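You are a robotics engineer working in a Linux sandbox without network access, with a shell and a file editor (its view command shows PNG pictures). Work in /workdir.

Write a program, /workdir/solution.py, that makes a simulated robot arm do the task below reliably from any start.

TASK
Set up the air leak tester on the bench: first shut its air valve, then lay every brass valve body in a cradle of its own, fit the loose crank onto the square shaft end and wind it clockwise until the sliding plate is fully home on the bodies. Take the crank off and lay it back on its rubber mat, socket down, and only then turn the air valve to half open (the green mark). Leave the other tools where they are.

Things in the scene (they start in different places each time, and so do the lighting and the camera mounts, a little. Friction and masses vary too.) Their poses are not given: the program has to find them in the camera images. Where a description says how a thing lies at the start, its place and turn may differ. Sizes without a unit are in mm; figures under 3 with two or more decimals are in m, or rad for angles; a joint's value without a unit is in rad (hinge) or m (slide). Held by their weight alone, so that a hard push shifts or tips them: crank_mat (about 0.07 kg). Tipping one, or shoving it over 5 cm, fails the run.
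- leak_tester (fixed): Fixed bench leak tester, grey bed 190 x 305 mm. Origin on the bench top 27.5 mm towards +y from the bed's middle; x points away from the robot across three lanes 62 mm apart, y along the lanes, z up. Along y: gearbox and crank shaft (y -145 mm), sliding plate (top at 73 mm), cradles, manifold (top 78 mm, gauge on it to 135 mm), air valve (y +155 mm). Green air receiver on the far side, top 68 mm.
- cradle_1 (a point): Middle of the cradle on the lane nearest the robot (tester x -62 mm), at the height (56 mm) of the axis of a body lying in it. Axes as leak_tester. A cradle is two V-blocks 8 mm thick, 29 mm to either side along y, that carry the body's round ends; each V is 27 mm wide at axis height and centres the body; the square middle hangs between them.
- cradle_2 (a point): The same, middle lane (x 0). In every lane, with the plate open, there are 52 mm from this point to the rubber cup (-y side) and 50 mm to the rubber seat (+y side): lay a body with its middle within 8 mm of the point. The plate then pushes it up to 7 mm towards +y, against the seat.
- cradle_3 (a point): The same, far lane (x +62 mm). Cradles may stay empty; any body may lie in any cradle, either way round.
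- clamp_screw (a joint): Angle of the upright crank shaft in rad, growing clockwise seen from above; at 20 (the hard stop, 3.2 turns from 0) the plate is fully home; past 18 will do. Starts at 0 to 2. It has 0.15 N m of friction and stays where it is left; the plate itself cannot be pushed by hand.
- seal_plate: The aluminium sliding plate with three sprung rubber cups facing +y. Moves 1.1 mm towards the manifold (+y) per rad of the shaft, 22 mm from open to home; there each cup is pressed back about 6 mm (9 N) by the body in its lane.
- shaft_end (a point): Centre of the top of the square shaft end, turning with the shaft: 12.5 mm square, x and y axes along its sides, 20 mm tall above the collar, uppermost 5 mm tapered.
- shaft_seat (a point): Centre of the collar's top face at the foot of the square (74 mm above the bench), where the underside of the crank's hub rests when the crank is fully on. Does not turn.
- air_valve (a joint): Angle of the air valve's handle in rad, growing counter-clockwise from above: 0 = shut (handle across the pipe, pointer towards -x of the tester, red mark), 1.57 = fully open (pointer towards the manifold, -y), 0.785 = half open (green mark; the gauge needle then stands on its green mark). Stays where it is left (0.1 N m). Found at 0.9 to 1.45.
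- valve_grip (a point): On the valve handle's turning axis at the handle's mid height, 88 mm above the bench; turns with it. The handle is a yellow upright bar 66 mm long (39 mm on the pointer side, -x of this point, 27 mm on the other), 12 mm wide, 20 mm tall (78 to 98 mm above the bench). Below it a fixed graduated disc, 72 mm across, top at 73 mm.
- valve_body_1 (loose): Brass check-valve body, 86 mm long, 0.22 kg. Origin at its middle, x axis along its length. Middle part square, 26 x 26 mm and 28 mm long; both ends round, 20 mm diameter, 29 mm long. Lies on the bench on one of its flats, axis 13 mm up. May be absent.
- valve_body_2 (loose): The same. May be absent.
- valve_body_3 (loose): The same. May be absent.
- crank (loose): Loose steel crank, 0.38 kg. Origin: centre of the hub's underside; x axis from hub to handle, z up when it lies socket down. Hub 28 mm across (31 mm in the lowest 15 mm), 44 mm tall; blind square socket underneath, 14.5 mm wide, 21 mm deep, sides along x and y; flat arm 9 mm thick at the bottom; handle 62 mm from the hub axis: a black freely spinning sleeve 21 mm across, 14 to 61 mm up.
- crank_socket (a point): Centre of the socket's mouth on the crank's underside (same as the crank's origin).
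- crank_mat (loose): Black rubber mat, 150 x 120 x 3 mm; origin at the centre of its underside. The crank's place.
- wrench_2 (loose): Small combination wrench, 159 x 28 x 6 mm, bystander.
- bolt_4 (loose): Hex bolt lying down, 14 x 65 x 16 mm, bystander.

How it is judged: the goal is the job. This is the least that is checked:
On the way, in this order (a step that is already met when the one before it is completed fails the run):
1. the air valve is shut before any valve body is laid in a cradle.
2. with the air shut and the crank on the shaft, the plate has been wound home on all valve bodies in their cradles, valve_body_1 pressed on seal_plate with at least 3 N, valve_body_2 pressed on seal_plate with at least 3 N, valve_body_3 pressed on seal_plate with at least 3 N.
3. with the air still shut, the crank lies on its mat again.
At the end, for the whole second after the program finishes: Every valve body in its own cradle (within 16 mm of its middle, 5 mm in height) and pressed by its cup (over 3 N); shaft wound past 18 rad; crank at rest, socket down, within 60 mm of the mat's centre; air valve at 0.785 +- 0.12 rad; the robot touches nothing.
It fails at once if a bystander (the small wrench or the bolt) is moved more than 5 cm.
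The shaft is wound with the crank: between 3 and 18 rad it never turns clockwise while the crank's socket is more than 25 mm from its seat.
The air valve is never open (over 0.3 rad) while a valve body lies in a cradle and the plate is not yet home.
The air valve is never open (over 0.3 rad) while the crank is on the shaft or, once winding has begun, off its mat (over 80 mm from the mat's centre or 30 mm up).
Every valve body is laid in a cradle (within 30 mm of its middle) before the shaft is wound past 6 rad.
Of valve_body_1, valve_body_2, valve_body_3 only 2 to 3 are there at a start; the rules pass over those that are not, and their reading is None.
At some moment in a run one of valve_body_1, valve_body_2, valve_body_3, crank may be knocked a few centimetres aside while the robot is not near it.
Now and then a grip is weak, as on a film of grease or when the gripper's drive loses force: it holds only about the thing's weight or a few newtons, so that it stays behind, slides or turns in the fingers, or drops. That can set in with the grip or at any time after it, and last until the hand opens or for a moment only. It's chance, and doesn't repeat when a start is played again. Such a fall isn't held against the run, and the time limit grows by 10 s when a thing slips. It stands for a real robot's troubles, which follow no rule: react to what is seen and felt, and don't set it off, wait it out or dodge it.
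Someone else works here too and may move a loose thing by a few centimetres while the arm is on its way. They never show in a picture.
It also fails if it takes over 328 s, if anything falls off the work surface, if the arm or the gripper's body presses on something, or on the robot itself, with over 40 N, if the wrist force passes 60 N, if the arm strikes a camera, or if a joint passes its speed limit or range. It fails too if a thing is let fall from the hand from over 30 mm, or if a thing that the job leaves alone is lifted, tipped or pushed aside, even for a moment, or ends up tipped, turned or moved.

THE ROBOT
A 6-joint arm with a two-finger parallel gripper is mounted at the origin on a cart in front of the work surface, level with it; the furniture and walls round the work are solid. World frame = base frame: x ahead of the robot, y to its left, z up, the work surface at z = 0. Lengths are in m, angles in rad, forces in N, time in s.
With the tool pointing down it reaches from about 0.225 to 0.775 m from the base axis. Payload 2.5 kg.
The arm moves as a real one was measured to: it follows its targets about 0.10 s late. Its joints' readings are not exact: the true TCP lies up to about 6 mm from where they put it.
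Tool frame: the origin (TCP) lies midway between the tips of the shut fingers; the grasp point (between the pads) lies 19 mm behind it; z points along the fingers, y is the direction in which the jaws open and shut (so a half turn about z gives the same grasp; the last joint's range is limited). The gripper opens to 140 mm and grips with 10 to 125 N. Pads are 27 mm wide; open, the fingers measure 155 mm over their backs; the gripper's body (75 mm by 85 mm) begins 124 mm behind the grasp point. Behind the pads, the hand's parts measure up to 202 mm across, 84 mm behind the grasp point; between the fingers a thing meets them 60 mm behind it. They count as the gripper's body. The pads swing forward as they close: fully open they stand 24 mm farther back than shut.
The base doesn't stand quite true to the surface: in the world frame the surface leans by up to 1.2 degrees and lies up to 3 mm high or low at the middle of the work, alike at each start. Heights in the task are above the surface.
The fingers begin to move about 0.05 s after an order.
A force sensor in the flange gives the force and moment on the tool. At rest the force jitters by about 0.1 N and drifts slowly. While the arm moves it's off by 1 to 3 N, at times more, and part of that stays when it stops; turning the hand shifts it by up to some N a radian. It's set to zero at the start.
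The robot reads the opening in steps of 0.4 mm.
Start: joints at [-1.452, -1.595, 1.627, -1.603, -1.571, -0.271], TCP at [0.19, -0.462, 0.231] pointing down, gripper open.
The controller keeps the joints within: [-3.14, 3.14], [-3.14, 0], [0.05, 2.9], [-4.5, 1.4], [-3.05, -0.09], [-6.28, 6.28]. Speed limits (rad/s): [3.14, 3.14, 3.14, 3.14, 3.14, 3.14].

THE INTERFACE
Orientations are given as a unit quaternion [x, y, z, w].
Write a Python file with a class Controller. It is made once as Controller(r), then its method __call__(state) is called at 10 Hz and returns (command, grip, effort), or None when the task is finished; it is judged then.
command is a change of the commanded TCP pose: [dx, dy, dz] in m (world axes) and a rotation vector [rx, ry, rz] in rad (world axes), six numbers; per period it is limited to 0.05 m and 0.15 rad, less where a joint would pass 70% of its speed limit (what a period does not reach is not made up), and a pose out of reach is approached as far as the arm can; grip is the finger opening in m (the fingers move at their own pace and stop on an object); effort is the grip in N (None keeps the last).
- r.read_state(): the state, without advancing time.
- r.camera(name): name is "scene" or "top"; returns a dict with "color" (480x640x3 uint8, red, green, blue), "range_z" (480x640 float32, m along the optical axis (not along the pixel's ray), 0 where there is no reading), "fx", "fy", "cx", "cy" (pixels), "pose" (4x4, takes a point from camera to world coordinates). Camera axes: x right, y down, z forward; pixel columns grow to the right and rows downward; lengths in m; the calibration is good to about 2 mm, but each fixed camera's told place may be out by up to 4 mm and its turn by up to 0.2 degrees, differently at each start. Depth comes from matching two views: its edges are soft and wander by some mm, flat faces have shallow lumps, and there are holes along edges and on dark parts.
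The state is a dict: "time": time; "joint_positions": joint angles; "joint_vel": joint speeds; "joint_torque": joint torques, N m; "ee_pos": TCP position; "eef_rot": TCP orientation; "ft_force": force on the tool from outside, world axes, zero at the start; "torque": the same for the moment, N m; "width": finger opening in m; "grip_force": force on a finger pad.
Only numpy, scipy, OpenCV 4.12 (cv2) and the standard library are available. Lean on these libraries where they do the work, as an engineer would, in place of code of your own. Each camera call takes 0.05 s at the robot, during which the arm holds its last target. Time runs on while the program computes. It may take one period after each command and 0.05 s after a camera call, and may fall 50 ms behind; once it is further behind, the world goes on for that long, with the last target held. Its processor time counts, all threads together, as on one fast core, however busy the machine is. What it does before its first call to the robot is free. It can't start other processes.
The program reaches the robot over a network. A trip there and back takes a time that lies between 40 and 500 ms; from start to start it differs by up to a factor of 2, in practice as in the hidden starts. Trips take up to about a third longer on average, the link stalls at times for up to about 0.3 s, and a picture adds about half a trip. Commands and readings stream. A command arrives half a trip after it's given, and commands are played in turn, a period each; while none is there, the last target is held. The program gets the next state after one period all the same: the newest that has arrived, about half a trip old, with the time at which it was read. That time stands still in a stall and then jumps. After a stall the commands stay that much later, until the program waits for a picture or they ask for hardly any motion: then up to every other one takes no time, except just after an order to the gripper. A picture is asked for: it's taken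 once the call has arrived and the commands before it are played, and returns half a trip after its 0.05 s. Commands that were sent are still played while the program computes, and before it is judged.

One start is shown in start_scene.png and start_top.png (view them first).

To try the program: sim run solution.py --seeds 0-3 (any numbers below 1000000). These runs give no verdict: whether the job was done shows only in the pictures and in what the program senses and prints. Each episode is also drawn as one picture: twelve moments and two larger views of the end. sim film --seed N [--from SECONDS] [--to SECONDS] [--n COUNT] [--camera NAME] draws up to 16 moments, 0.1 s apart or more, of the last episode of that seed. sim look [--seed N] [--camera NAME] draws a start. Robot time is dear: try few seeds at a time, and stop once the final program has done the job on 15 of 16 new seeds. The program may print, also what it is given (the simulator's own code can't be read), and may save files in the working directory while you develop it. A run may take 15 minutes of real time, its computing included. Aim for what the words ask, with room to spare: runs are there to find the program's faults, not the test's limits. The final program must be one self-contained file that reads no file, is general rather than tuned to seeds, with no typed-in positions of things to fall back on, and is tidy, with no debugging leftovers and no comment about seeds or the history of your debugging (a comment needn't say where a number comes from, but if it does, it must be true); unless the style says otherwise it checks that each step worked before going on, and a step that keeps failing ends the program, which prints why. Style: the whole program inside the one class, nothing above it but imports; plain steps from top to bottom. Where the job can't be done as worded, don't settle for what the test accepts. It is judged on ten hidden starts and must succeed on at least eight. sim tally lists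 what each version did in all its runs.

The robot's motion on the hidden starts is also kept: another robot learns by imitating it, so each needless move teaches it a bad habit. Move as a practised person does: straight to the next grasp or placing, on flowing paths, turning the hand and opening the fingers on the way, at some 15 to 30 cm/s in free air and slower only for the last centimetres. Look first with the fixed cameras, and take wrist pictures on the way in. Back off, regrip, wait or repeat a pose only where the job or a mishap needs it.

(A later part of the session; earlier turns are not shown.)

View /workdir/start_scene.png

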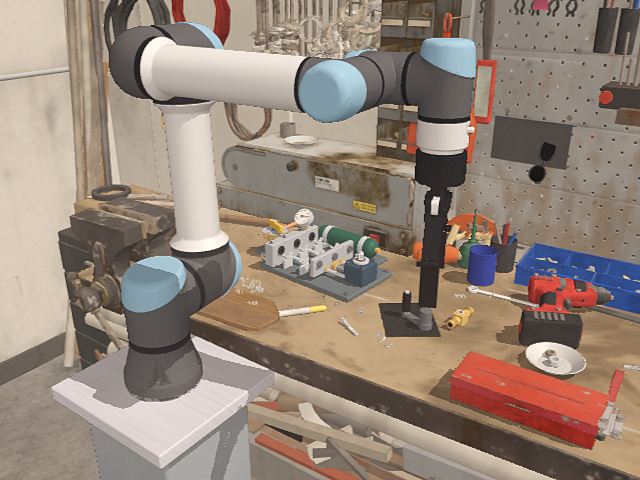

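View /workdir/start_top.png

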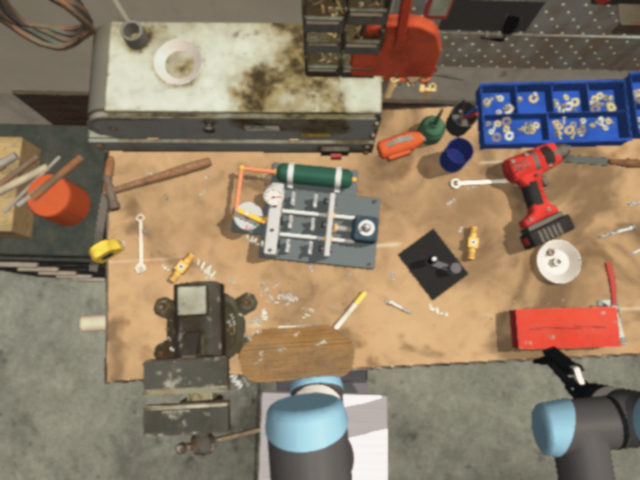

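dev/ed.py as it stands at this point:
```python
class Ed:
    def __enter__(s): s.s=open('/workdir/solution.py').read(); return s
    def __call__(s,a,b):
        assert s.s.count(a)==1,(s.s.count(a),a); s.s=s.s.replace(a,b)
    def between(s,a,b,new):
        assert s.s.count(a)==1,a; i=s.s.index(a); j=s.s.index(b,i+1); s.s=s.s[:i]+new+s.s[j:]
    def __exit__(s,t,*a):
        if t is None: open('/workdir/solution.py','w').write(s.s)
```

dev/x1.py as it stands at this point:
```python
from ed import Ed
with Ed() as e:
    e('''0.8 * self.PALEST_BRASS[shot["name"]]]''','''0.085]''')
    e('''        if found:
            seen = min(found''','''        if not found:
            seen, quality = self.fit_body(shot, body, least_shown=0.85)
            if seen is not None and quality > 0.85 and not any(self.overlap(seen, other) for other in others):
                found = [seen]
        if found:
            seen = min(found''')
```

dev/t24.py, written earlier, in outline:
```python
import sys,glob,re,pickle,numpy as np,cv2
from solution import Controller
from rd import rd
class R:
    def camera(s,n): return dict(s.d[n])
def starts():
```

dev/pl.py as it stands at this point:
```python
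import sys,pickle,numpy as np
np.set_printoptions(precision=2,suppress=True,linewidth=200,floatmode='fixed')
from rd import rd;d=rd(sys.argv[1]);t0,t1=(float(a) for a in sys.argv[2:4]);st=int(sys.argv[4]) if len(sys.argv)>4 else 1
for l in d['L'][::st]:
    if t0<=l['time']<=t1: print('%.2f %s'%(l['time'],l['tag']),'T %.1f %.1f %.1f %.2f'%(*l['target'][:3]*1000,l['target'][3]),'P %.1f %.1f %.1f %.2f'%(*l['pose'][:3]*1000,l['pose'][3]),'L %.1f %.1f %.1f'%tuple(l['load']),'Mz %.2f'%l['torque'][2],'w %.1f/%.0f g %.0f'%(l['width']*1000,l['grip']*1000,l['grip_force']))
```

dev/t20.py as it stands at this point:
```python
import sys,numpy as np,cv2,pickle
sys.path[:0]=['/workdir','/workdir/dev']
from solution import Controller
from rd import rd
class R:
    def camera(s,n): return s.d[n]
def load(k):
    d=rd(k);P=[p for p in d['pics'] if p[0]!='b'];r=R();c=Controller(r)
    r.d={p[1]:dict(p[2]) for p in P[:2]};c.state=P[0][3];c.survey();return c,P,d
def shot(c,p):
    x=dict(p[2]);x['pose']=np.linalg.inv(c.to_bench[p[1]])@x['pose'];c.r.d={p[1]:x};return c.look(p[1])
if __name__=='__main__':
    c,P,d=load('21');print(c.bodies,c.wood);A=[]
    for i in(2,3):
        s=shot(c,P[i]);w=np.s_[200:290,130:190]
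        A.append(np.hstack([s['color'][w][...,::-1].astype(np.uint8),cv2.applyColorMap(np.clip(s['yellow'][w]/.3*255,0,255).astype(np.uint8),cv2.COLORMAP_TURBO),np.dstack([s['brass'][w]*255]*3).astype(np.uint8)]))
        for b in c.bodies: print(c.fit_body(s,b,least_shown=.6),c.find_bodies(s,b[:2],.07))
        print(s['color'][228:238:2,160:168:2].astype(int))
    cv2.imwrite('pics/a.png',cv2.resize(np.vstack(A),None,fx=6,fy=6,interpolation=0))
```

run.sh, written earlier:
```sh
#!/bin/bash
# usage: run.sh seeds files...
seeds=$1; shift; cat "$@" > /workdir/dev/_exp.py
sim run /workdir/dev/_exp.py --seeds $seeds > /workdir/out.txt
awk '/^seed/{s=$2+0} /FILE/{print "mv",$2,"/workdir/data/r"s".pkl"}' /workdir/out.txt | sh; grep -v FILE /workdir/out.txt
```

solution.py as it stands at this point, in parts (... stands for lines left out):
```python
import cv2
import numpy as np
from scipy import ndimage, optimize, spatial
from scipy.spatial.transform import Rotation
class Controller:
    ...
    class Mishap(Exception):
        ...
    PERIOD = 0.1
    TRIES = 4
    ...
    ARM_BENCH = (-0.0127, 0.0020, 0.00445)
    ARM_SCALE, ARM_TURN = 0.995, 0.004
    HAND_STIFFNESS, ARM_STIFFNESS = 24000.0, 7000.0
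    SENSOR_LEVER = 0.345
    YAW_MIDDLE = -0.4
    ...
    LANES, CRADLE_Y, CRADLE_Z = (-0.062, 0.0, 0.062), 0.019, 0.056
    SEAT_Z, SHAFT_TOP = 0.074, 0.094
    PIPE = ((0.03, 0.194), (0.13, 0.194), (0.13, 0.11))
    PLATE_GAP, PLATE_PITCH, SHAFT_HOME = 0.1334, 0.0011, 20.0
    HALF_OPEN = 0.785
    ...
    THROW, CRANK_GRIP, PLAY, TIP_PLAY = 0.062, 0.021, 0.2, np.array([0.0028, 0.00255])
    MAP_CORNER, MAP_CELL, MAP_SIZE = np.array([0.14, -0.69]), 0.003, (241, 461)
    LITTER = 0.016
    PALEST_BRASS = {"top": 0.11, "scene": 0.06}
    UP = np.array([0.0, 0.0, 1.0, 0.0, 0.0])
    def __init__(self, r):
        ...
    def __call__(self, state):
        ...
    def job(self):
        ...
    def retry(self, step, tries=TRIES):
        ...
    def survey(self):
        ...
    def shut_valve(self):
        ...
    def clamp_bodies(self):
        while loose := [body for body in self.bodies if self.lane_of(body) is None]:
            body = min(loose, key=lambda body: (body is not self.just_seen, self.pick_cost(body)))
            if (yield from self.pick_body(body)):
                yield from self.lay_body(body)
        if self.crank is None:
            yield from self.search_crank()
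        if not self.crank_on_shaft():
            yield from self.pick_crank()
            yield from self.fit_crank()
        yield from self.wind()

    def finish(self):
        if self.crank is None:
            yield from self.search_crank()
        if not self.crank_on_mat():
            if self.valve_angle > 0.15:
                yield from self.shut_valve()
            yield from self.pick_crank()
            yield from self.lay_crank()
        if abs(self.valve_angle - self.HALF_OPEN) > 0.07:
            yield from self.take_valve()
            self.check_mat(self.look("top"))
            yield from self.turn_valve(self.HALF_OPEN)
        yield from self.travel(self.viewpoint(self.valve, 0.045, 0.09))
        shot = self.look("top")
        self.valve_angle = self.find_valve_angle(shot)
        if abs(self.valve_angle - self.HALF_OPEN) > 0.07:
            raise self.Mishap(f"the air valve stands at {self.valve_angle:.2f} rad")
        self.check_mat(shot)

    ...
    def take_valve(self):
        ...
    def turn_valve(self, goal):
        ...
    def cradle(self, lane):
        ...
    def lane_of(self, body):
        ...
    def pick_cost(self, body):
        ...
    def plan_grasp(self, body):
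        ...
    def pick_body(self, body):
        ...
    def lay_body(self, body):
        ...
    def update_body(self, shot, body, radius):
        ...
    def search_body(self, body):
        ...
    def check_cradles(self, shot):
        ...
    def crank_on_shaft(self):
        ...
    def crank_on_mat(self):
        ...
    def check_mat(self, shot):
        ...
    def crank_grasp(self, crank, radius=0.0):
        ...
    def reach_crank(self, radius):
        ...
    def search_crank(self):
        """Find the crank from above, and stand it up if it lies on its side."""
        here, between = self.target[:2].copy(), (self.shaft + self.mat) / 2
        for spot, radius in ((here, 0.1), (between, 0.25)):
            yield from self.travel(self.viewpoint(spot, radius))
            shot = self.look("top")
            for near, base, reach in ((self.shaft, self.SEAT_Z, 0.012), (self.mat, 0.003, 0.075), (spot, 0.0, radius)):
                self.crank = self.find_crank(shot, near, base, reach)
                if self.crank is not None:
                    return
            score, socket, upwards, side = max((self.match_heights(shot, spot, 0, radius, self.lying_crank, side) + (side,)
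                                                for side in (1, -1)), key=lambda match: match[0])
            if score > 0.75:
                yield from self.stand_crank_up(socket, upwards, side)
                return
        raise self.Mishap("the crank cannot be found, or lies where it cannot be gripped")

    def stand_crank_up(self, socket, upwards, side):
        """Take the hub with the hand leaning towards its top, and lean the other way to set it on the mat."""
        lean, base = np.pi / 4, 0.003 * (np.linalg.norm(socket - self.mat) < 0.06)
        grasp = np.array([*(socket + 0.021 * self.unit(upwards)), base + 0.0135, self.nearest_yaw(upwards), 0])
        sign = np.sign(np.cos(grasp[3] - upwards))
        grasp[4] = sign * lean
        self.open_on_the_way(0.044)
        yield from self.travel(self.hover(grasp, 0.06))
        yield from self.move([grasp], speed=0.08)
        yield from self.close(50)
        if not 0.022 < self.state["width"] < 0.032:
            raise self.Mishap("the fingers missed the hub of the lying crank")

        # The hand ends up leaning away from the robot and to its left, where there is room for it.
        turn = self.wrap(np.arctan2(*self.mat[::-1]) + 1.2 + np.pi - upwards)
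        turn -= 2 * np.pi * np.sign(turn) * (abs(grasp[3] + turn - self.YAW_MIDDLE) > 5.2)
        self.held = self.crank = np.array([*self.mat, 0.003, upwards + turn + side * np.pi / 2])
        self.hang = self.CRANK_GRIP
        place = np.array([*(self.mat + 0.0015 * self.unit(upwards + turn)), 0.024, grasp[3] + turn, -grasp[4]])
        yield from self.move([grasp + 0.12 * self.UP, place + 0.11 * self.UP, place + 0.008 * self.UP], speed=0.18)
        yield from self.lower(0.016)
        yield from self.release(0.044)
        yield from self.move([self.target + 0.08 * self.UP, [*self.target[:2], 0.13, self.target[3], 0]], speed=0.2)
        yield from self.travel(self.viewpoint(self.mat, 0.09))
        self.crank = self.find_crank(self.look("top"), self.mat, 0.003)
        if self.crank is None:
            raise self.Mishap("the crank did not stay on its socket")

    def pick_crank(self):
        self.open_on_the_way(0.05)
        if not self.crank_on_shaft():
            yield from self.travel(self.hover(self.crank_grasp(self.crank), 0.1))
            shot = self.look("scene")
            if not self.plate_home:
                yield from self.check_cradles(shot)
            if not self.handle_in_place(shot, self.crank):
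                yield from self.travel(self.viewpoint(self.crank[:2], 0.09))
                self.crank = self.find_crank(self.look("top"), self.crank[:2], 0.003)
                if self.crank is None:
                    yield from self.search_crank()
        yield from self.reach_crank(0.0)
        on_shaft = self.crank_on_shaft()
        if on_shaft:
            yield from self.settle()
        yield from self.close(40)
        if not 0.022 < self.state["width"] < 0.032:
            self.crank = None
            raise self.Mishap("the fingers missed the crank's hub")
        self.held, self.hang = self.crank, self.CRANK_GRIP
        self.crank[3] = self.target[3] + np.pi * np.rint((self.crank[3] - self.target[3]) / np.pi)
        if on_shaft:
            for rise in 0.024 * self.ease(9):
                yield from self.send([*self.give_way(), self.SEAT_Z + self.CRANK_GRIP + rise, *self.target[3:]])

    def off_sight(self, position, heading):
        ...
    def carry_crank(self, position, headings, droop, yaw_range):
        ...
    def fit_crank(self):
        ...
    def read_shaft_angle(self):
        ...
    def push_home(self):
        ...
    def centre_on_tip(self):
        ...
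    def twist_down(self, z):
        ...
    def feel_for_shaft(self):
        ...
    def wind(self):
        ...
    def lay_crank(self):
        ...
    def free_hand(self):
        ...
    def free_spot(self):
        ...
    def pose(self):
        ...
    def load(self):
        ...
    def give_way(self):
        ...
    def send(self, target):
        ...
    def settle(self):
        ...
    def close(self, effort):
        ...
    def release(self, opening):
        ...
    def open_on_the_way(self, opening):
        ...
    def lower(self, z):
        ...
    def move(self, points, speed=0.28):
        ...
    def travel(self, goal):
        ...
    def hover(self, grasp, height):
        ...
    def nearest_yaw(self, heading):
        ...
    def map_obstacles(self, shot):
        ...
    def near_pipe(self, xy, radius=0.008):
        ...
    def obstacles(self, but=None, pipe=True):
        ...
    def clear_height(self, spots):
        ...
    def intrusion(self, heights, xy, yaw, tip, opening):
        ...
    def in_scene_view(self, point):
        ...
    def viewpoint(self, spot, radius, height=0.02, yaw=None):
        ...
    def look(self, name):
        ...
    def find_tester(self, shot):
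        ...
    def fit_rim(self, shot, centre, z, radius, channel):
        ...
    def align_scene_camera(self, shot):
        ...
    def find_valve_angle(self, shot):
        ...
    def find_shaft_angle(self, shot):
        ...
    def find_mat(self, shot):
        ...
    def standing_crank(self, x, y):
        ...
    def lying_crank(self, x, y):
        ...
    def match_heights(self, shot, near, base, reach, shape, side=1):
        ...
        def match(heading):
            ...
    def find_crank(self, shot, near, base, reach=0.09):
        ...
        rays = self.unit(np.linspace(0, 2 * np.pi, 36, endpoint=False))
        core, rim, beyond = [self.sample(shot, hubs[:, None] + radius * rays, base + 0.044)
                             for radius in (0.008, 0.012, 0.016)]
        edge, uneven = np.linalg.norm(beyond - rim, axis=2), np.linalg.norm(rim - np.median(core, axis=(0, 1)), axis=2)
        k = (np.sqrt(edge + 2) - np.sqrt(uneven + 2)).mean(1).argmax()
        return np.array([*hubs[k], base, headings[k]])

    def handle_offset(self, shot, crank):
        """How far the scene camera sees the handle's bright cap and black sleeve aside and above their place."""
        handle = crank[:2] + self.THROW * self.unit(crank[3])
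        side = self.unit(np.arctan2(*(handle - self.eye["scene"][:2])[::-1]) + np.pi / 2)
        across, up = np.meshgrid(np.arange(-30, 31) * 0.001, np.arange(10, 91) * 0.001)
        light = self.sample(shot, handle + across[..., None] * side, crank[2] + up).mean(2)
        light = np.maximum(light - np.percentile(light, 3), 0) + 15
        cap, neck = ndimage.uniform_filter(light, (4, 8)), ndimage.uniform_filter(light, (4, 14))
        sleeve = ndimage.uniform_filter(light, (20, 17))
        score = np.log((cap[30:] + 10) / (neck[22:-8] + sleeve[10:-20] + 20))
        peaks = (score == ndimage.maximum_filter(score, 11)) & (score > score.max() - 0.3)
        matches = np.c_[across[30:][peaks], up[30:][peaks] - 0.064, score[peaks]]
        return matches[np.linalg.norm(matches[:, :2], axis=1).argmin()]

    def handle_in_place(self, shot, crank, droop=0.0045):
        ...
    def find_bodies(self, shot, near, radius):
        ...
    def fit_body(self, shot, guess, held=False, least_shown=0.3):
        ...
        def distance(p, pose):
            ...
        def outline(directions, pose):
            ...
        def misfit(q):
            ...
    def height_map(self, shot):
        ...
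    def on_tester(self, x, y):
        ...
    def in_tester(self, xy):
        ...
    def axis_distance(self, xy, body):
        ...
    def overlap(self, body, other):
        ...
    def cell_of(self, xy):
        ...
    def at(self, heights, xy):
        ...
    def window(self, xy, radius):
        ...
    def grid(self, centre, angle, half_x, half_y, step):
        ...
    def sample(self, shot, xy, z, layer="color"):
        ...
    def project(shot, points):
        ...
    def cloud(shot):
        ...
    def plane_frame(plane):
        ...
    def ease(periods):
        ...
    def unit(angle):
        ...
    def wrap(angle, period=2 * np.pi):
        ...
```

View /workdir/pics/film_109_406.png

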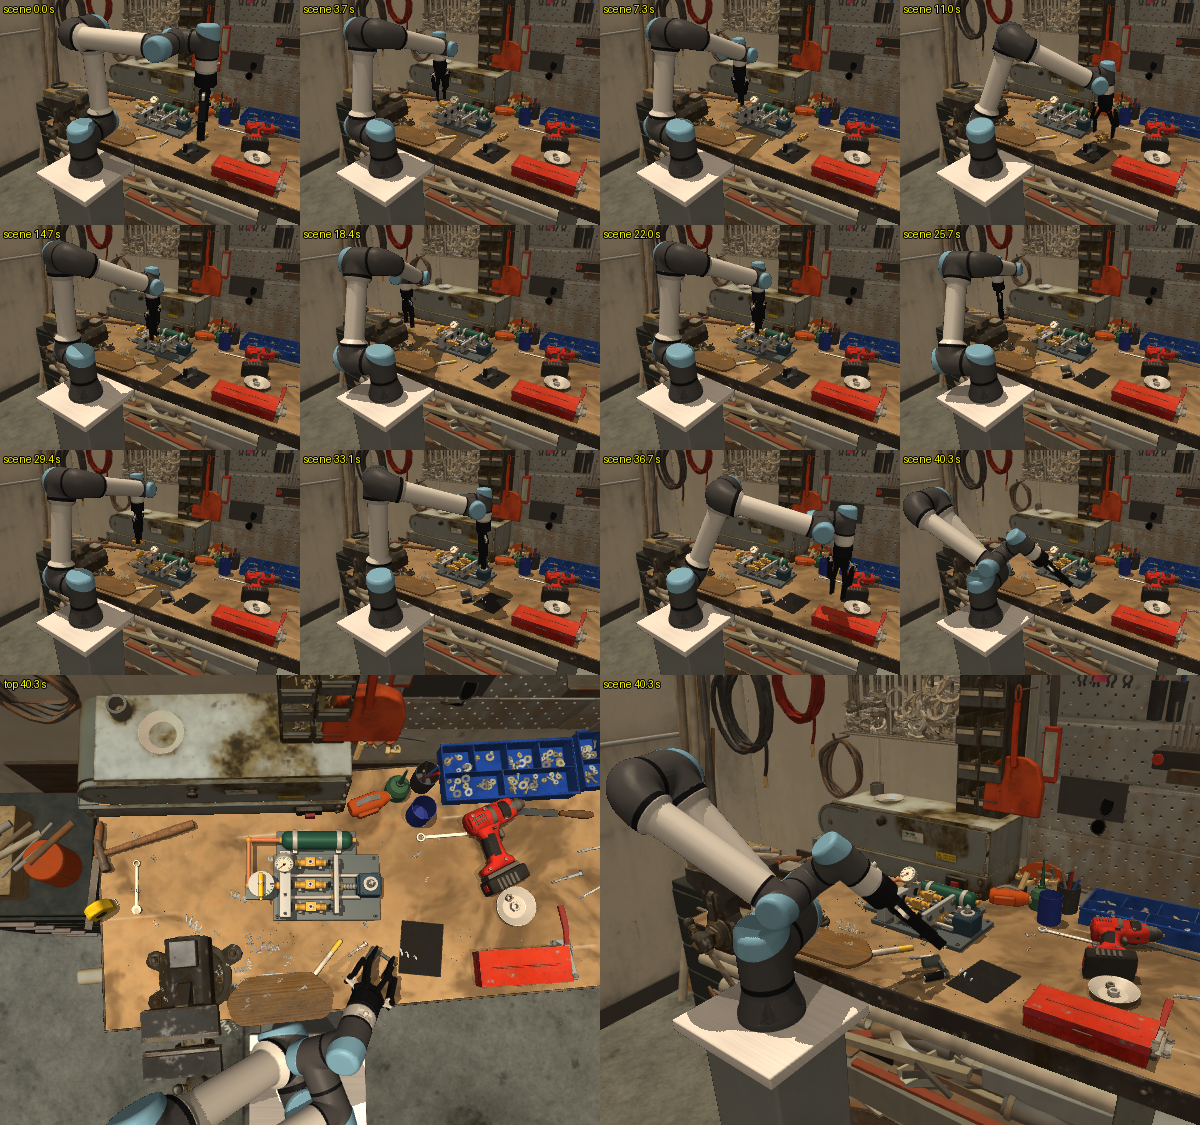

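```bash
cd /workdir/dev; cat > x1.py <<'EOF'
from ed import Ed
with Ed() as e:
    e.between("    def stand_crank_up(self","        yield from self.lower(0.016)",'''    def room_to_lean(self, spot, heading):
        """How far a hand that leans this way from a spot stays clear of the surroundings and of the arm's shoulder."""
        out, aside = np.mgrid[0.04:0.3:0.005, -0.15:0.151:0.005]
        spots = spot + out[..., None] * self.unit(heading) + aside[..., None] * self.unit(heading + np.pi / 2)
        gaps = out - np.where(out < 0.11, 0.02, 0.055) - self.at(self.ground, spots)
        under_hand = abs(aside) < np.interp(out, [0.04, 0.07, 0.18, 0.2], [0.04, 0.08, 0.08, 0.15])
        return min(gaps[under_hand].min(), np.linalg.norm(spot + 0.243 * self.unit(heading)) - 0.4)

    def grip_lying_hub(self, grasp):
        self.open_on_the_way(0.044)
        yield from self.travel(self.hover(grasp, 0.06))
        yield from self.move([grasp], speed=0.08)
        yield from self.close(50)
        if not 0.022 < self.state["width"] < 0.032:
            raise self.Mishap("the fingers missed the hub of the lying crank")
        self.held = self.crank = np.array([*self.mat, 0.003, 0])
        self.hang = self.CRANK_GRIP

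    def turn_within_range(self, angle):
        turn = self.wrap(angle)
        return turn - 2 * np.pi * np.sign(turn) * (abs(self.target[3] + turn - self.YAW_MIDDLE) > 5.2)

    def stand_crank_up(self, socket, upwards):
        """Take the hub with the hand leaning towards its top, and lean the other way to set it on the mat."""
        base = 0.003 * (np.linalg.norm(socket - self.mat) < 0.06)
        headings = np.arctan2(*self.mat[::-1]) + np.arange(1.6, -1.7, -0.2)
        roomy = max(headings, key=lambda heading: min(self.room_to_lean(self.mat, heading), 0.004))
        if self.room_to_lean(socket + 0.021 * self.unit(upwards), upwards) < 0:
            # There is no room to lean as it lies, so first lay it on the mat, turned to where there is.
            grasp = np.array([*(socket + 0.028 * self.unit(upwards)), base + 0.007, self.nearest_yaw(upwards), 0])
            yield from self.grip_lying_hub(grasp)
            place = np.array([*self.mat, 0.01, grasp[3] + self.turn_within_range(roomy - upwards), 0])
            yield from self.move([grasp + 0.11 * self.UP, place + 0.11 * self.UP, place + 0.007 * self.UP], speed=0.24)
            yield from self.lower(0.008)
            yield from self.release(0.044)
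            self.crank = None
            yield from self.travel(self.viewpoint(self.mat, 0.09))
            score, socket, upwards = self.find_lying_crank(self.look("top"), self.mat, 0.06)
            if score < 0.75 or abs(self.wrap(upwards - roomy)) > 0.4:
                raise self.Mishap("the lying crank did not stay as it was laid")
            base = 0.003

        grasp = np.array([*(socket + 0.021 * self.unit(upwards)), base + 0.0135, self.nearest_yaw(upwards), 0])
        grasp[4] = np.sign(np.cos(grasp[3] - upwards)) * np.pi / 4
        yield from self.grip_lying_hub(grasp)
        turn = self.turn_within_range(roomy + np.pi - upwards)
        place = np.array([*(self.mat + 0.0015 * self.unit(upwards + turn)), 0.024, grasp[3] + turn, -grasp[4]])
        yield from self.move([grasp + 0.12 * self.UP, place + 0.11 * self.UP, place + 0.008 * self.UP], speed=0.24)
''')
    e.between("            score, socket, upwards, side = max(","                return\n        raise self.Mishap(\"the crank cannot be found",'''            score, socket, upwards = self.find_lying_crank(shot, spot, radius)
            if score > 0.75:
                yield from self.stand_crank_up(socket, upwards)
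''')
    e('''    def handle_offset(self''','''    def find_lying_crank(self, shot, near, reach):
        """The best match of the crank on either side: its score, its socket and the heading of the hub's top."""
        return max((self.match_heights(shot, near, 0, reach, self.lying_crank, side) for side in (1, -1)),
                   key=lambda match: match[0])

    def handle_offset(self''')
EOF
python3 x1.py; cd ..; cat > dev/t29.py <<'EOF'
from t24 import *
for k,d,st in list(starts())[::3]:
    r=R();r.d=d;c=Controller(r);c.state=st;c.survey()
    print(k,c.mat.round(2),' '.join('%4d'%(1000*c.room_to_lean(c.mat,np.arctan2(*c.mat[::-1])+h)) for h in np.arange(1.6,-1.7,-.2)))
EOF
python3 dev/t29.py
```

```text
0 [ 0.57 -0.43]   11   13   13   14   13    5   -3  -13  -21  -28  -23  -17  -17  -18  -15  -17  -19
3 [ 0.39 -0.33]    8   13   15   16   16   16   16   16   16   16   16   16   11  -45  -45  -45  -30
6 [ 0.54 -0.41]   14   15   15   14   14    3   -5  -19  -18  -16  -13  -13  -13  -13  -14  -16  -19
9 [ 0.52 -0.35]   16    8   14   16   15   14   14   13    8   10   14   14   14   14   14   16   14
12 [ 0.44 -0.27]   13   14   14   14   13   14   15   15   16   14   16   16   16   16   16   16   13
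15 [ 0.43 -0.22]   16   16   15   13    8   16   15   14   14   16   15   15   16   14   13   14   16
18 [ 0.38 -0.39]   15   14   13   15   11   16   16   16    0  -13   -9    0    2  -50  -50  -45  -45
301 [ 0.34 -0.41]   16   16   16   15   16   16  -20  -20  -23  -17  -60  -75  -80  -80  -80  -80  -75
304 [ 0.51 -0.41]   16   16   16   16   16    4  -17  -16  -15  -15  -16  -16  -15  -16  -14  -10   13
307 [ 0.34 -0.31]   13    8    8    3    3   14   16   16   16   16   16  -45  -45  -45  -45  -45  -45
310 [ 0.51 -0.4 ]   15   15   14   16   15   16    3   -7  -12  -12   -6   -6   -7  -12  -12    3   16
313 [ 0.43 -0.4 ]   16   16   16   16   16   16   16   16   16   16   16    3   -1    3    4  -35  -40
316 [ 0.37 -0.33]   14   16   16   16   15   14   15   15   14   15   10   15  -30  -45  -45  -45  -40
319 [ 0.41 -0.23]   16   16   16   16   16   14   15   13   13   13   13   13   13    3    3    3    3
322 [ 0.44 -0.42]   16   14   15   16   16   -2    5   16   14   14    9    0   -1    0    0   -5  -25
21 [ 0.44 -0.4 ]   17   16   15   16   16   16   12   16   16   16   16   12   -2    4    3  -20  -25
100 [ 0.34 -0.33]   13    3    3    8   16   16   16   16   16   16  -50  -55  -55  -55  -45  -45  -45
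103 [ 0.44 -0.32]   15   14   15   16   15   16   16   16   16   16   16   16   16   16   16   16    9
```

```bash
cd /workdir/dev; cat > x1.py <<'EOF'
from ed import Ed
with Ed() as e:
    e('''        headings = np.arctan2(*self.mat[::-1]) + np.arange(1.6, -1.7, -0.2)
''','''        headings = np.arctan2(*self.mat[::-1]) + 1.2 + np.array(sorted(np.arange(-2.8, 0.7, 0.2), key=abs))
''')
    e('''        return min(gaps[under_hand].min(), np.linalg.norm(spot + 0.243 * self.unit(heading)) - 0.4)
''','''        wrist = np.linalg.norm(spot + 0.243 * self.unit(heading))
        return min(gaps[under_hand].min(), wrist - 0.4, 0.78 - wrist)
''')
    e("stays clear of the surroundings and of the arm's shoulder.","stays clear of the surroundings and within the arm's reach.")
EOF
python3 x1.py; cd ..; dev/run.sh 406 solution.py dev/log.py; sim film --seed 406 --from 36 --to 66 --n 16
```

```text
seed 406: ran (94.91 s, 1.27 s of it while the program computed)
  peaks (forces smoothed over 0.04 s; joint_speed as a share of its limit): {'wrist_N': 20.43, 'joint_speed': 0.38}; upsets: ['crank knocked at 22.4 s']
  printed:
      valve 1.29
      10.1 scene sees True [ 0.538 -0.308  0.013] [0. 0. 0.]
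      14.7 held [ 0. -2.  1.  0. 12.] 0.97
      17.7 top sees True [0.52  0.403 0.013] [ 0. -0.  0.]
      22.6 held [ 0. -5. -0.  0. -0.] 0.99
      26.1 top sees True [0.445 0.446 0.013] [-2.  1.  0.]
      30.9 held [-0. -1. -1.  0. 17.] 0.97
      34.3 handle [-28, 8, 851]
      66.0 handle [2, -3, 865]
      insert 4.2s [ -1.   -1.1 -43.    0.    0. ] est 1.82
      70.2 handle [2, 1, 968]
      wound from 1.82 to 20.31 [ 0.9 -0.1]
      85.4 handle [1, -3, 896]
      valve 0.75
    Done: bodies clamped, crank on its mat, air half open.
seed 406 drawn, picture: /workdir/pics/film_110_406.png
1 run
picture: /workdir/pics/part_1_406.png
```

View /workdir/pics/part_1_406.png

```bash
cd /workdir; python3 dev/pl.py 406 34 66 6 | cut -c1-150; cat > dev/t30.py <<'EOF'
from t20 import *
c,P,d=load('406')
for p in P[8:]:
    if p[1]=='top':
        s=shot(c,p);print(p[0],round(p[3]['time'],1),c.find_lying_crank(s,c.mat,.14),[round(float(c.match_heights(s,c.mat,b,.14,c.standing_crank)[0]),2) for b in(0,.003)])
EOF
python3 dev/t30.py
```

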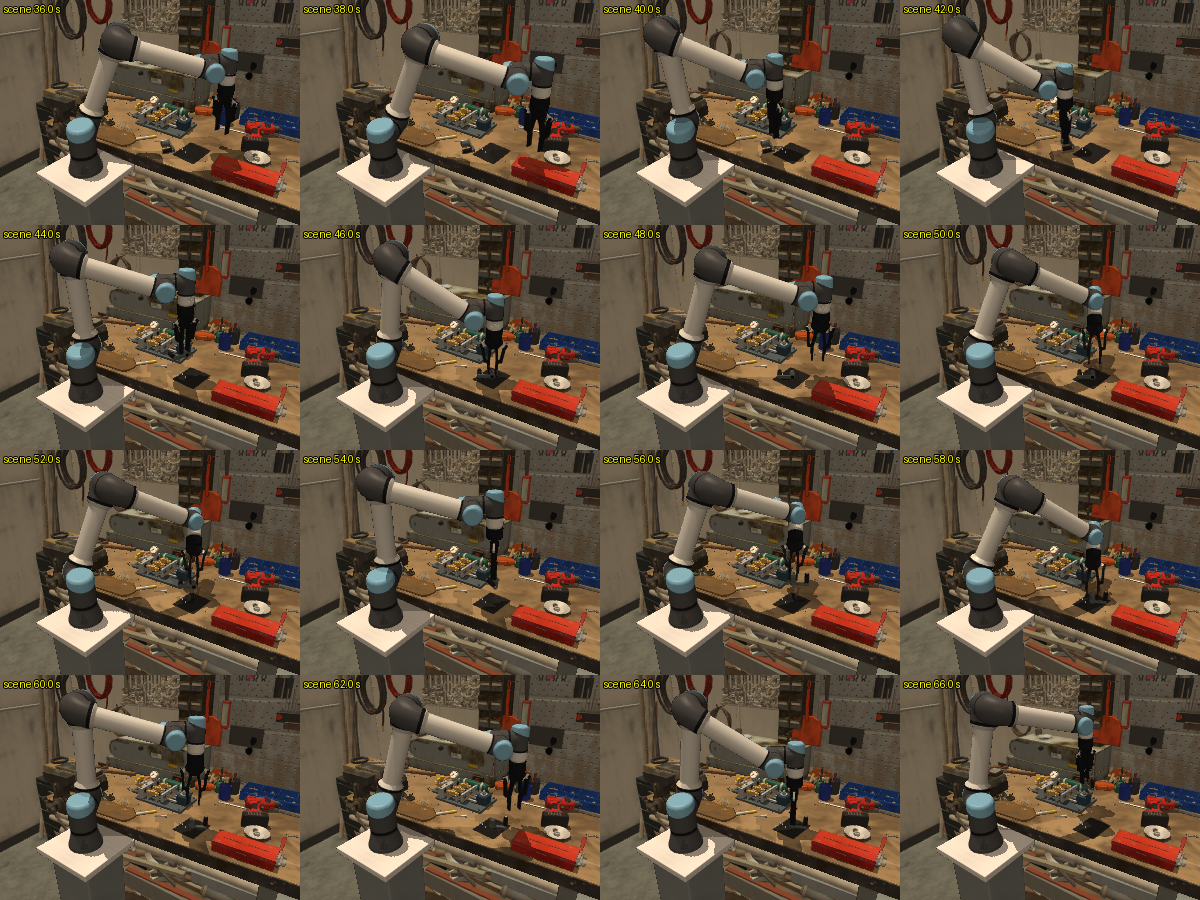

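```text
34.27 pick_crank/travel/move T 411.8 -328.1 123.0 -0.26 P 413.1 -319.3 123.7 -0.29 L 0.1 -0.1 1.8 Mz 0.08 w 49.9/50 g 0
35.12 pick_crank/travel/move T 485.1 -400.7 96.7 -0.26 P 446.8 -362.8 110.9 -0.26 L 0.2 0.1 2.2 Mz 0.10 w 49.9/50 g 0
35.92 search_crank/travel/move T 494.2 -431.4 90.0 -0.26 P 503.9 -419.3 89.9 -0.26 L 0.2 0.1 2.0 Mz 0.13 w 49.9/50 g 0
36.52 search_crank/travel/move T 421.8 -521.4 90.0 -0.26 P 449.3 -487.6 90.0 -0.26 L 0.1 -0.1 1.6 Mz 0.09 w 49.9/50 g 0
37.58 search_crank/travel/move T 396.3 -527.4 90.0 -0.26 P 409.8 -534.9 90.0 -0.26 L 0.3 0.0 1.5 Mz 0.09 w 49.9/50 g 0
38.76 grip_lying_hub/travel/move T 386.0 -469.9 86.4 -0.32 P 389.5 -516.0 89.4 -0.27 L 0.2 -0.1 2.3 Mz 0.11 w 44.2/44 g 0
39.36 grip_lying_hub/travel/move T 373.9 -316.5 76.1 -0.48 P 379.9 -390.3 81.2 -0.40 L 0.2 0.0 1.2 Mz 0.08 w 43.8/44 g 0
39.96 grip_lying_hub/travel/move T 364.7 -198.7 68.2 -0.61 P 368.2 -240.1 71.1 -0.57 L 0.1 0.3 1.8 Mz 0.03 w 43.8/44 g 0
40.56 stand_crank_up/grip_lying_hub/move T 363.3 -181.5 47.3 -0.63 P 363.5 -182.2 66.1 -0.63 L 0.1 0.2 2.3 Mz 0.06 w 43.8/44 g 0
41.16 stand_crank_up/grip_lying_hub/move T 363.3 -181.5 7.0 -0.63 P 363.4 -181.6 23.0 -0.63 L 0.2 0.1 1.9 Mz 0.05 w 43.8/44 g 0
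41.76 search_crank/stand_crank_up/move T 363.3 -181.5 25.1 -0.63 P 363.6 -181.8 7.4 -0.63 L -1.8 1.8 11.5 Mz 0.03 w 24.9/0 g 50
42.36 search_crank/stand_crank_up/move T 365.8 -197.1 117.3 -0.85 P 363.6 -182.3 92.9 -0.64 L 0.2 0.2 -2.4 Mz 0.07 w 24.9/0 g 49
42.96 search_crank/stand_crank_up/move T 372.2 -237.1 118.2 -1.41 P 369.0 -217.6 117.5 -1.14 L 0.2 0.1 -2.9 Mz 0.01 w 24.9/0 g 49
43.56 search_crank/stand_crank_up/move T 378.6 -277.2 119.0 -1.98 P 374.2 -250.5 118.2 -1.61 L 0.1 0.1 -2.5 Mz -0.01 w 24.9/0 g 49
44.16 search_crank/stand_crank_up/move T 384.9 -317.2 119.3 -2.54 P 380.6 -290.5 119.0 -2.17 L -0.0 0.0 -2.8 Mz -0.01 w 24.9/0 g 49
44.76 search_crank/stand_crank_up/move T 386.0 -324.0 28.0 -2.64 P 386.0 -323.9 85.9 -2.63 L -0.0 -0.1 -1.9 Mz 0.01 w 24.9/0 g 49
45.36 stand_crank_up/lower/settle T 386.0 -324.0 17.0 -2.64 P 385.7 -323.6 17.4 -2.64 L -0.1 0.1 -3.3 Mz 0.00 w 24.9/0 g 49
45.96 search_crank/stand_crank_up/lower T 386.0 -324.0 12.6 -2.64 P 385.8 -323.8 14.2 -2.64 L 0.1 0.0 0.4 Mz -0.01 w 24.9/0 g 49
46.56 search_crank/stand_crank_up/lower T 386.0 -324.0 10.4 -2.64 P 385.9 -323.8 10.4 -2.64 L -1.3 2.1 7.1 Mz -0.04 w 24.9/0 g 49
47.16 stand_crank_up/travel/move T 412.1 -349.8 44.2 -2.64 P 387.3 -325.2 15.2 -2.64 L -0.2 0.3 2.7 Mz 0.02 w 43.8/44 g 0
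47.76 stand_crank_up/travel/move T 475.3 -412.4 86.2 -2.64 P 455.0 -392.4 72.7 -2.64 L 0.0 -0.0 3.7 Mz 0.00 w 43.8/44 g 0
48.63 grip_lying_hub/travel/move T 463.4 -401.4 87.5 -2.64 P 478.4 -415.9 89.6 -2.64 L -0.1 0.1 3.4 Mz -0.01 w 43.8/44 g 0
49.23 grip_lying_hub/travel/move T 413.5 -354.3 80.4 -2.62 P 436.7 -376.1 83.4 -2.63 L 1.5 1.2 2.8 Mz -0.04 w 43.8/44 g 0
49.83 grip_lying_hub/travel/move T 387.3 -329.5 76.7 -2.62 P 394.6 -336.3 77.5 -2.62 L 2.9 2.1 1.2 Mz -0.11 w 43.8/44 g 0
50.43 stand_crank_up/grip_lying_hub/move T 386.2 -328.5 41.1 -2.62 P 386.3 -328.5 63.1 -2.62 L 3.1 2.1 1.9 Mz -0.08 w 43.8/44 g 0
51.02 stand_crank_up/grip_lying_hub/close T 386.2 -328.5 16.5 -2.62 P 386.1 -328.5 19.6 -2.62 L 3.2 2.2 1.2 Mz -0.09 w 43.8/0 g 0
51.63 search_crank/stand_crank_up/move T 386.2 -328.5 79.4 -2.62 P 386.0 -328.1 25.9 -2.62 L 6.0 3.8 -4.6 Mz -0.09 w 24.6/0 g 49
52.23 search_crank/stand_crank_up/move T 386.0 -328.1 136.2 -2.30 P 386.6 -328.5 134.3 -2.52 L 4.8 3.6 -1.8 Mz -0.09 w 24.6/0 g 49
52.83 search_crank/stand_crank_up/move T 385.8 -327.5 135.9 -1.82 P 385.6 -327.3 135.3 -2.04 L 2.0 4.1 -2.2 Mz -0.09 w 24.6/0 g 49
53.43 search_crank/stand_crank_up/move T 385.6 -327.0 135.5 -1.34 P 385.4 -326.9 135.0 -1.57 L 0.0 2.4 -0.9 Mz -0.02 w 24.6/0 g 49
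54.02 search_crank/stand_crank_up/move T 385.3 -326.4 135.1 -0.87 P 385.3 -326.5 134.9 -1.10 L 0.2 0.2 -0.3 Mz 0.00 w 24.6/0 g 49
54.63 search_crank/stand_crank_up/move T 385.1 -325.8 134.7 -0.39 P 385.1 -326.0 134.6 -0.61 L 2.1 -1.1 0.8 Mz 0.06 w 24.6/0 g 49
55.23 search_crank/stand_crank_up/move T 384.9 -325.2 134.3 0.09 P 384.8 -325.4 134.1 -0.14 L 4.6 -0.2 -0.1 Mz 0.07 w 24.6/0 g 49
55.83 search_crank/stand_crank_up/move T 384.7 -324.7 105.6 0.50 P 384.6 -324.7 133.5 0.34 L 6.2 2.6 0.8 Mz 0.09 w 24.6/0 g 49
56.43 search_crank/stand_crank_up/move T 384.7 -324.7 32.0 0.50 P 384.5 -324.4 51.8 0.50 L 6.3 4.0 0.2 Mz 0.06 w 24.6/0 g 49
57.03 search_crank/stand_crank_up/lower T 384.7 -324.7 28.7 0.50 P 384.6 -324.4 30.3 0.50 L -0.2 -0.2 1.2 Mz 0.09 w 24.6/0 g 49
57.62 search_crank/stand_crank_up/release T 384.7 -324.7 27.5 0.50 P 384.6 -324.7 27.3 0.50 L -13.3 -1.4 21.5 Mz -1.43 w 24.6/44 g 50
58.23 search_crank/stand_crank_up/move T 384.7 -324.7 98.8 0.50 P 384.6 -324.6 46.2 0.50 L -2.5 -1.8 3.4 Mz 0.09 w 43.8/44 g 0
58.83 search_crank/stand_crank_up/move T 384.7 -324.7 117.0 0.50 P 384.5 -324.6 112.5 0.50 L -3.3 -2.3 3.5 Mz 0.10 w 43.8/44 g 0
59.43 search_crank/stand_crank_up/move T 384.7 -324.7 126.4 0.50 P 384.5 -324.6 121.9 0.50 L -4.8 -3.0 3.9 Mz 0.14 w 43.8/44 g 0
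60.03 stand_crank_up/travel/move T 387.5 -327.5 128.8 0.50 P 384.6 -324.8 129.3 0.50 L -5.9 -3.9 3.0 Mz 0.20 w 43.8/44 g 0
60.63 stand_crank_up/travel/move T 462.0 -399.6 97.9 0.50 P 425.7 -364.6 113.4 0.50 L -6.0 -3.8 3.9 Mz 0.21 w 43.8/44 g 0
61.41 reach_crank/travel/move T 477.1 -414.2 90.0 0.57 P 480.9 -417.9 89.9 0.50 L -6.0 -3.9 3.8 Mz 0.20 w 43.8/44 g 0
62.02 reach_crank/travel/move T 441.5 -379.2 90.0 1.16 P 459.4 -396.9 90.0 0.86 L -6.1 -3.7 3.7 Mz 0.23 w 43.8/44 g 0
62.62 reach_crank/travel/move T 403.1 -341.5 90.0 1.79 P 421.1 -359.2 90.0 1.49 L -6.2 -3.6 4.4 Mz 0.24 w 43.8/44 g 0
63.22 reach_crank/travel/move T 386.8 -325.5 34.2 2.06 P 388.1 -326.8 65.5 2.04 L -6.4 -3.6 3.8 Mz 0.21 w 43.8/44 g 0
63.82 pick_crank/close T 386.8 -325.5 24.0 2.06 P 386.7 -325.5 24.4 2.06 L -10.4 1.2 15.7 Mz 0.17 w 25.7/0 g 40
64.42 carry_crank/travel/move T 435.0 -284.2 86.1 1.86 P 396.6 -317.0 55.1 2.02 L -6.6 -3.8 -0.3 Mz 0.19 w 25.7/0 g 39
65.02 carry_crank/travel/move T 523.9 -208.0 136.8 1.48 P 481.6 -244.1 119.2 1.66 L -6.1 -3.5 -2.1 Mz 0.21 w 25.7/0 g 39
65.62 carry_crank/travel/move T 561.1 -176.1 140.0 1.32 P 551.0 -184.4 138.8 1.36 L -6.0 -3.4 -1.2 Mz 0.25 w 25.3/0 g 39
pick_crank/travel/move 35.6 (np.float32(0.86593455), array([ 0.383, -0.195]), np.float64(2.5656340004316642)) [0.59, 0.53]
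search_crank/travel/move 36.9 (np.float32(0.9331801), array([ 0.386, -0.198]), np.float64(2.5132741228718345)) [0.61, 0.57]
search_crank/travel/move 37.9 (np.float32(0.9479287), array([ 0.386, -0.198]), np.float64(2.5132741228718345)) [0.6, 0.55]
stand_crank_up/travel/move 48.1 (np.float32(0.9203352), array([ 0.368, -0.339]), np.float64(0.5235987755982989)) [0.64, 0.59]
stand_crank_up/travel/move 61.1 (np.float32(0.6179242), array([ 0.395, -0.351]), np.float64(1.8849555921538759)) [0.87, 0.88]
take_valve/settle 89.4 (np.float32(0.6071311), array([ 0.395, -0.348]), np.float64(1.8849555921538759)) [0.89, 0.89]
travel/move 93.3 (np.float32(0.5797112), array([ 0.395, -0.351]), np.float64(1.8849555921538759)) [0.88, 0.88]
```

```bash
cd /workdir/dev; cat > x1.py <<'EOF'
from ed import Ed
with Ed() as e:
    e('''                yield from self.travel(self.viewpoint(self.crank[:2], 0.09))
                self.crank = self.find_crank(self.look("top"), self.crank[:2], 0.003)
                if self.crank is None:
                    yield from self.search_crank()
''','''                yield from self.search_crank()
''')
    e("for spot, radius in ((here, 0.1), (between, 0.25)):","for spot, radius, wide in ((here, 0.1, 0.17), (between, 0.25, 0.25)):")
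    e("(spot, 0.0, radius)):","(spot, 0.0, wide)):")
    e("self.find_lying_crank(shot, spot, radius)","self.find_lying_crank(shot, spot, wide)")
EOF
python3 x1.py; cd ..; cat > dev/t29.py <<'EOF'
from t24 import *
for k,d,st in list(starts())[::4]:
    r=R();r.d=d;c=Controller(r);c.state=st;c.survey();T=c.look('top')
    m=np.linalg.norm(T['points'][...,:2]-c.crank[:2]-.03*c.unit(c.crank[3]),axis=2)<.06;T['points'][m,2]=.003
    print(k,[(round(float(x[0]),2),x[1].round(2)) for n,w in((c.mat,.17),((c.mat+c.shaft)/2,.25)) for x in(c.find_lying_crank(T,n,w),c.match_heights(T,n,0,w,c.standing_crank))])
EOF
python3 dev/t29.py | sed 's/array//g'
```

```text
0 [(0.51, ([ 0.63, -0.26])), (0.56, ([ 0.63, -0.27])), (0.51, ([ 0.63, -0.26])), (0.56, ([ 0.66, -0.22]))]
4 [(0.5, ([ 0.53, -0.1 ])), (0.55, ([ 0.57, -0.4 ])), (0.53, ([ 0.53, -0.08])), (0.57, ([0.59, 0.02]))]
8 [(0.52, ([ 0.6 , -0.41])), (0.51, ([ 0.56, -0.38])), (0.52, ([ 0.6 , -0.09])), (0.56, ([0.46, 0.  ]))]
12 [(0.51, ([ 0.5 , -0.11])), (0.51, ([ 0.47, -0.1 ])), (0.51, ([ 0.51, -0.05])), (0.57, ([0.57, 0.04]))]
16 [(0.54, ([ 0.48, -0.3 ])), (0.52, ([ 0.52, -0.28])), (0.54, ([ 0.48, -0.3 ])), (0.52, ([ 0.52, -0.28]))]
300 [(0.45, ([ 0.45, -0.56])), (0.44, ([ 0.6 , -0.26])), (0.52, ([ 0.48, -0.18])), (0.51, ([ 0.45, -0.18]))]
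304 [(0.56, ([ 0.57, -0.31])), (0.57, ([ 0.62, -0.32])), (0.56, ([ 0.57, -0.31])), (0.57, ([ 0.62, -0.32]))]
308 [(0.52, ([ 0.59, -0.36])), (0.51, ([ 0.6 , -0.36])), (0.52, ([ 0.59, -0.36])), (0.56, ([ 0.5 , -0.09]))]
312 [(0.51, ([ 0.49, -0.19])), (0.5, ([ 0.56, -0.45])), (0.51, ([ 0.49, -0.19])), (0.62, ([ 0.63, -0.06]))]
316 [(0.56, ([ 0.54, -0.37])), (0.55, ([ 0.52, -0.41])), (0.56, ([ 0.54, -0.37])), (0.61, ([ 0.53, -0.02]))]
320 [(0.5, ([ 0.49, -0.2 ])), (0.57, ([ 0.59, -0.37])), (0.52, ([ 0.45, -0.14])), (0.58, ([ 0.48, -0.05]))]
20 [(0.51, ([ 0.58, -0.39])), (0.54, ([ 0.56, -0.41])), (0.55, ([ 0.59, -0.39])), (0.54, ([0.48, 0.08]))]
100 [(0.54, ([ 0.49, -0.18])), (0.6, ([ 0.49, -0.35])), (0.55, ([ 0.53, -0.32])), (0.59, ([ 0.53, -0.31]))]
203 [(0.52, ([ 0.49, -0.53])), (0.42, ([ 0.49, -0.55])), (0.49, ([ 0.49, -0.08])), (0.48, ([ 0.46, -0.07]))]
```

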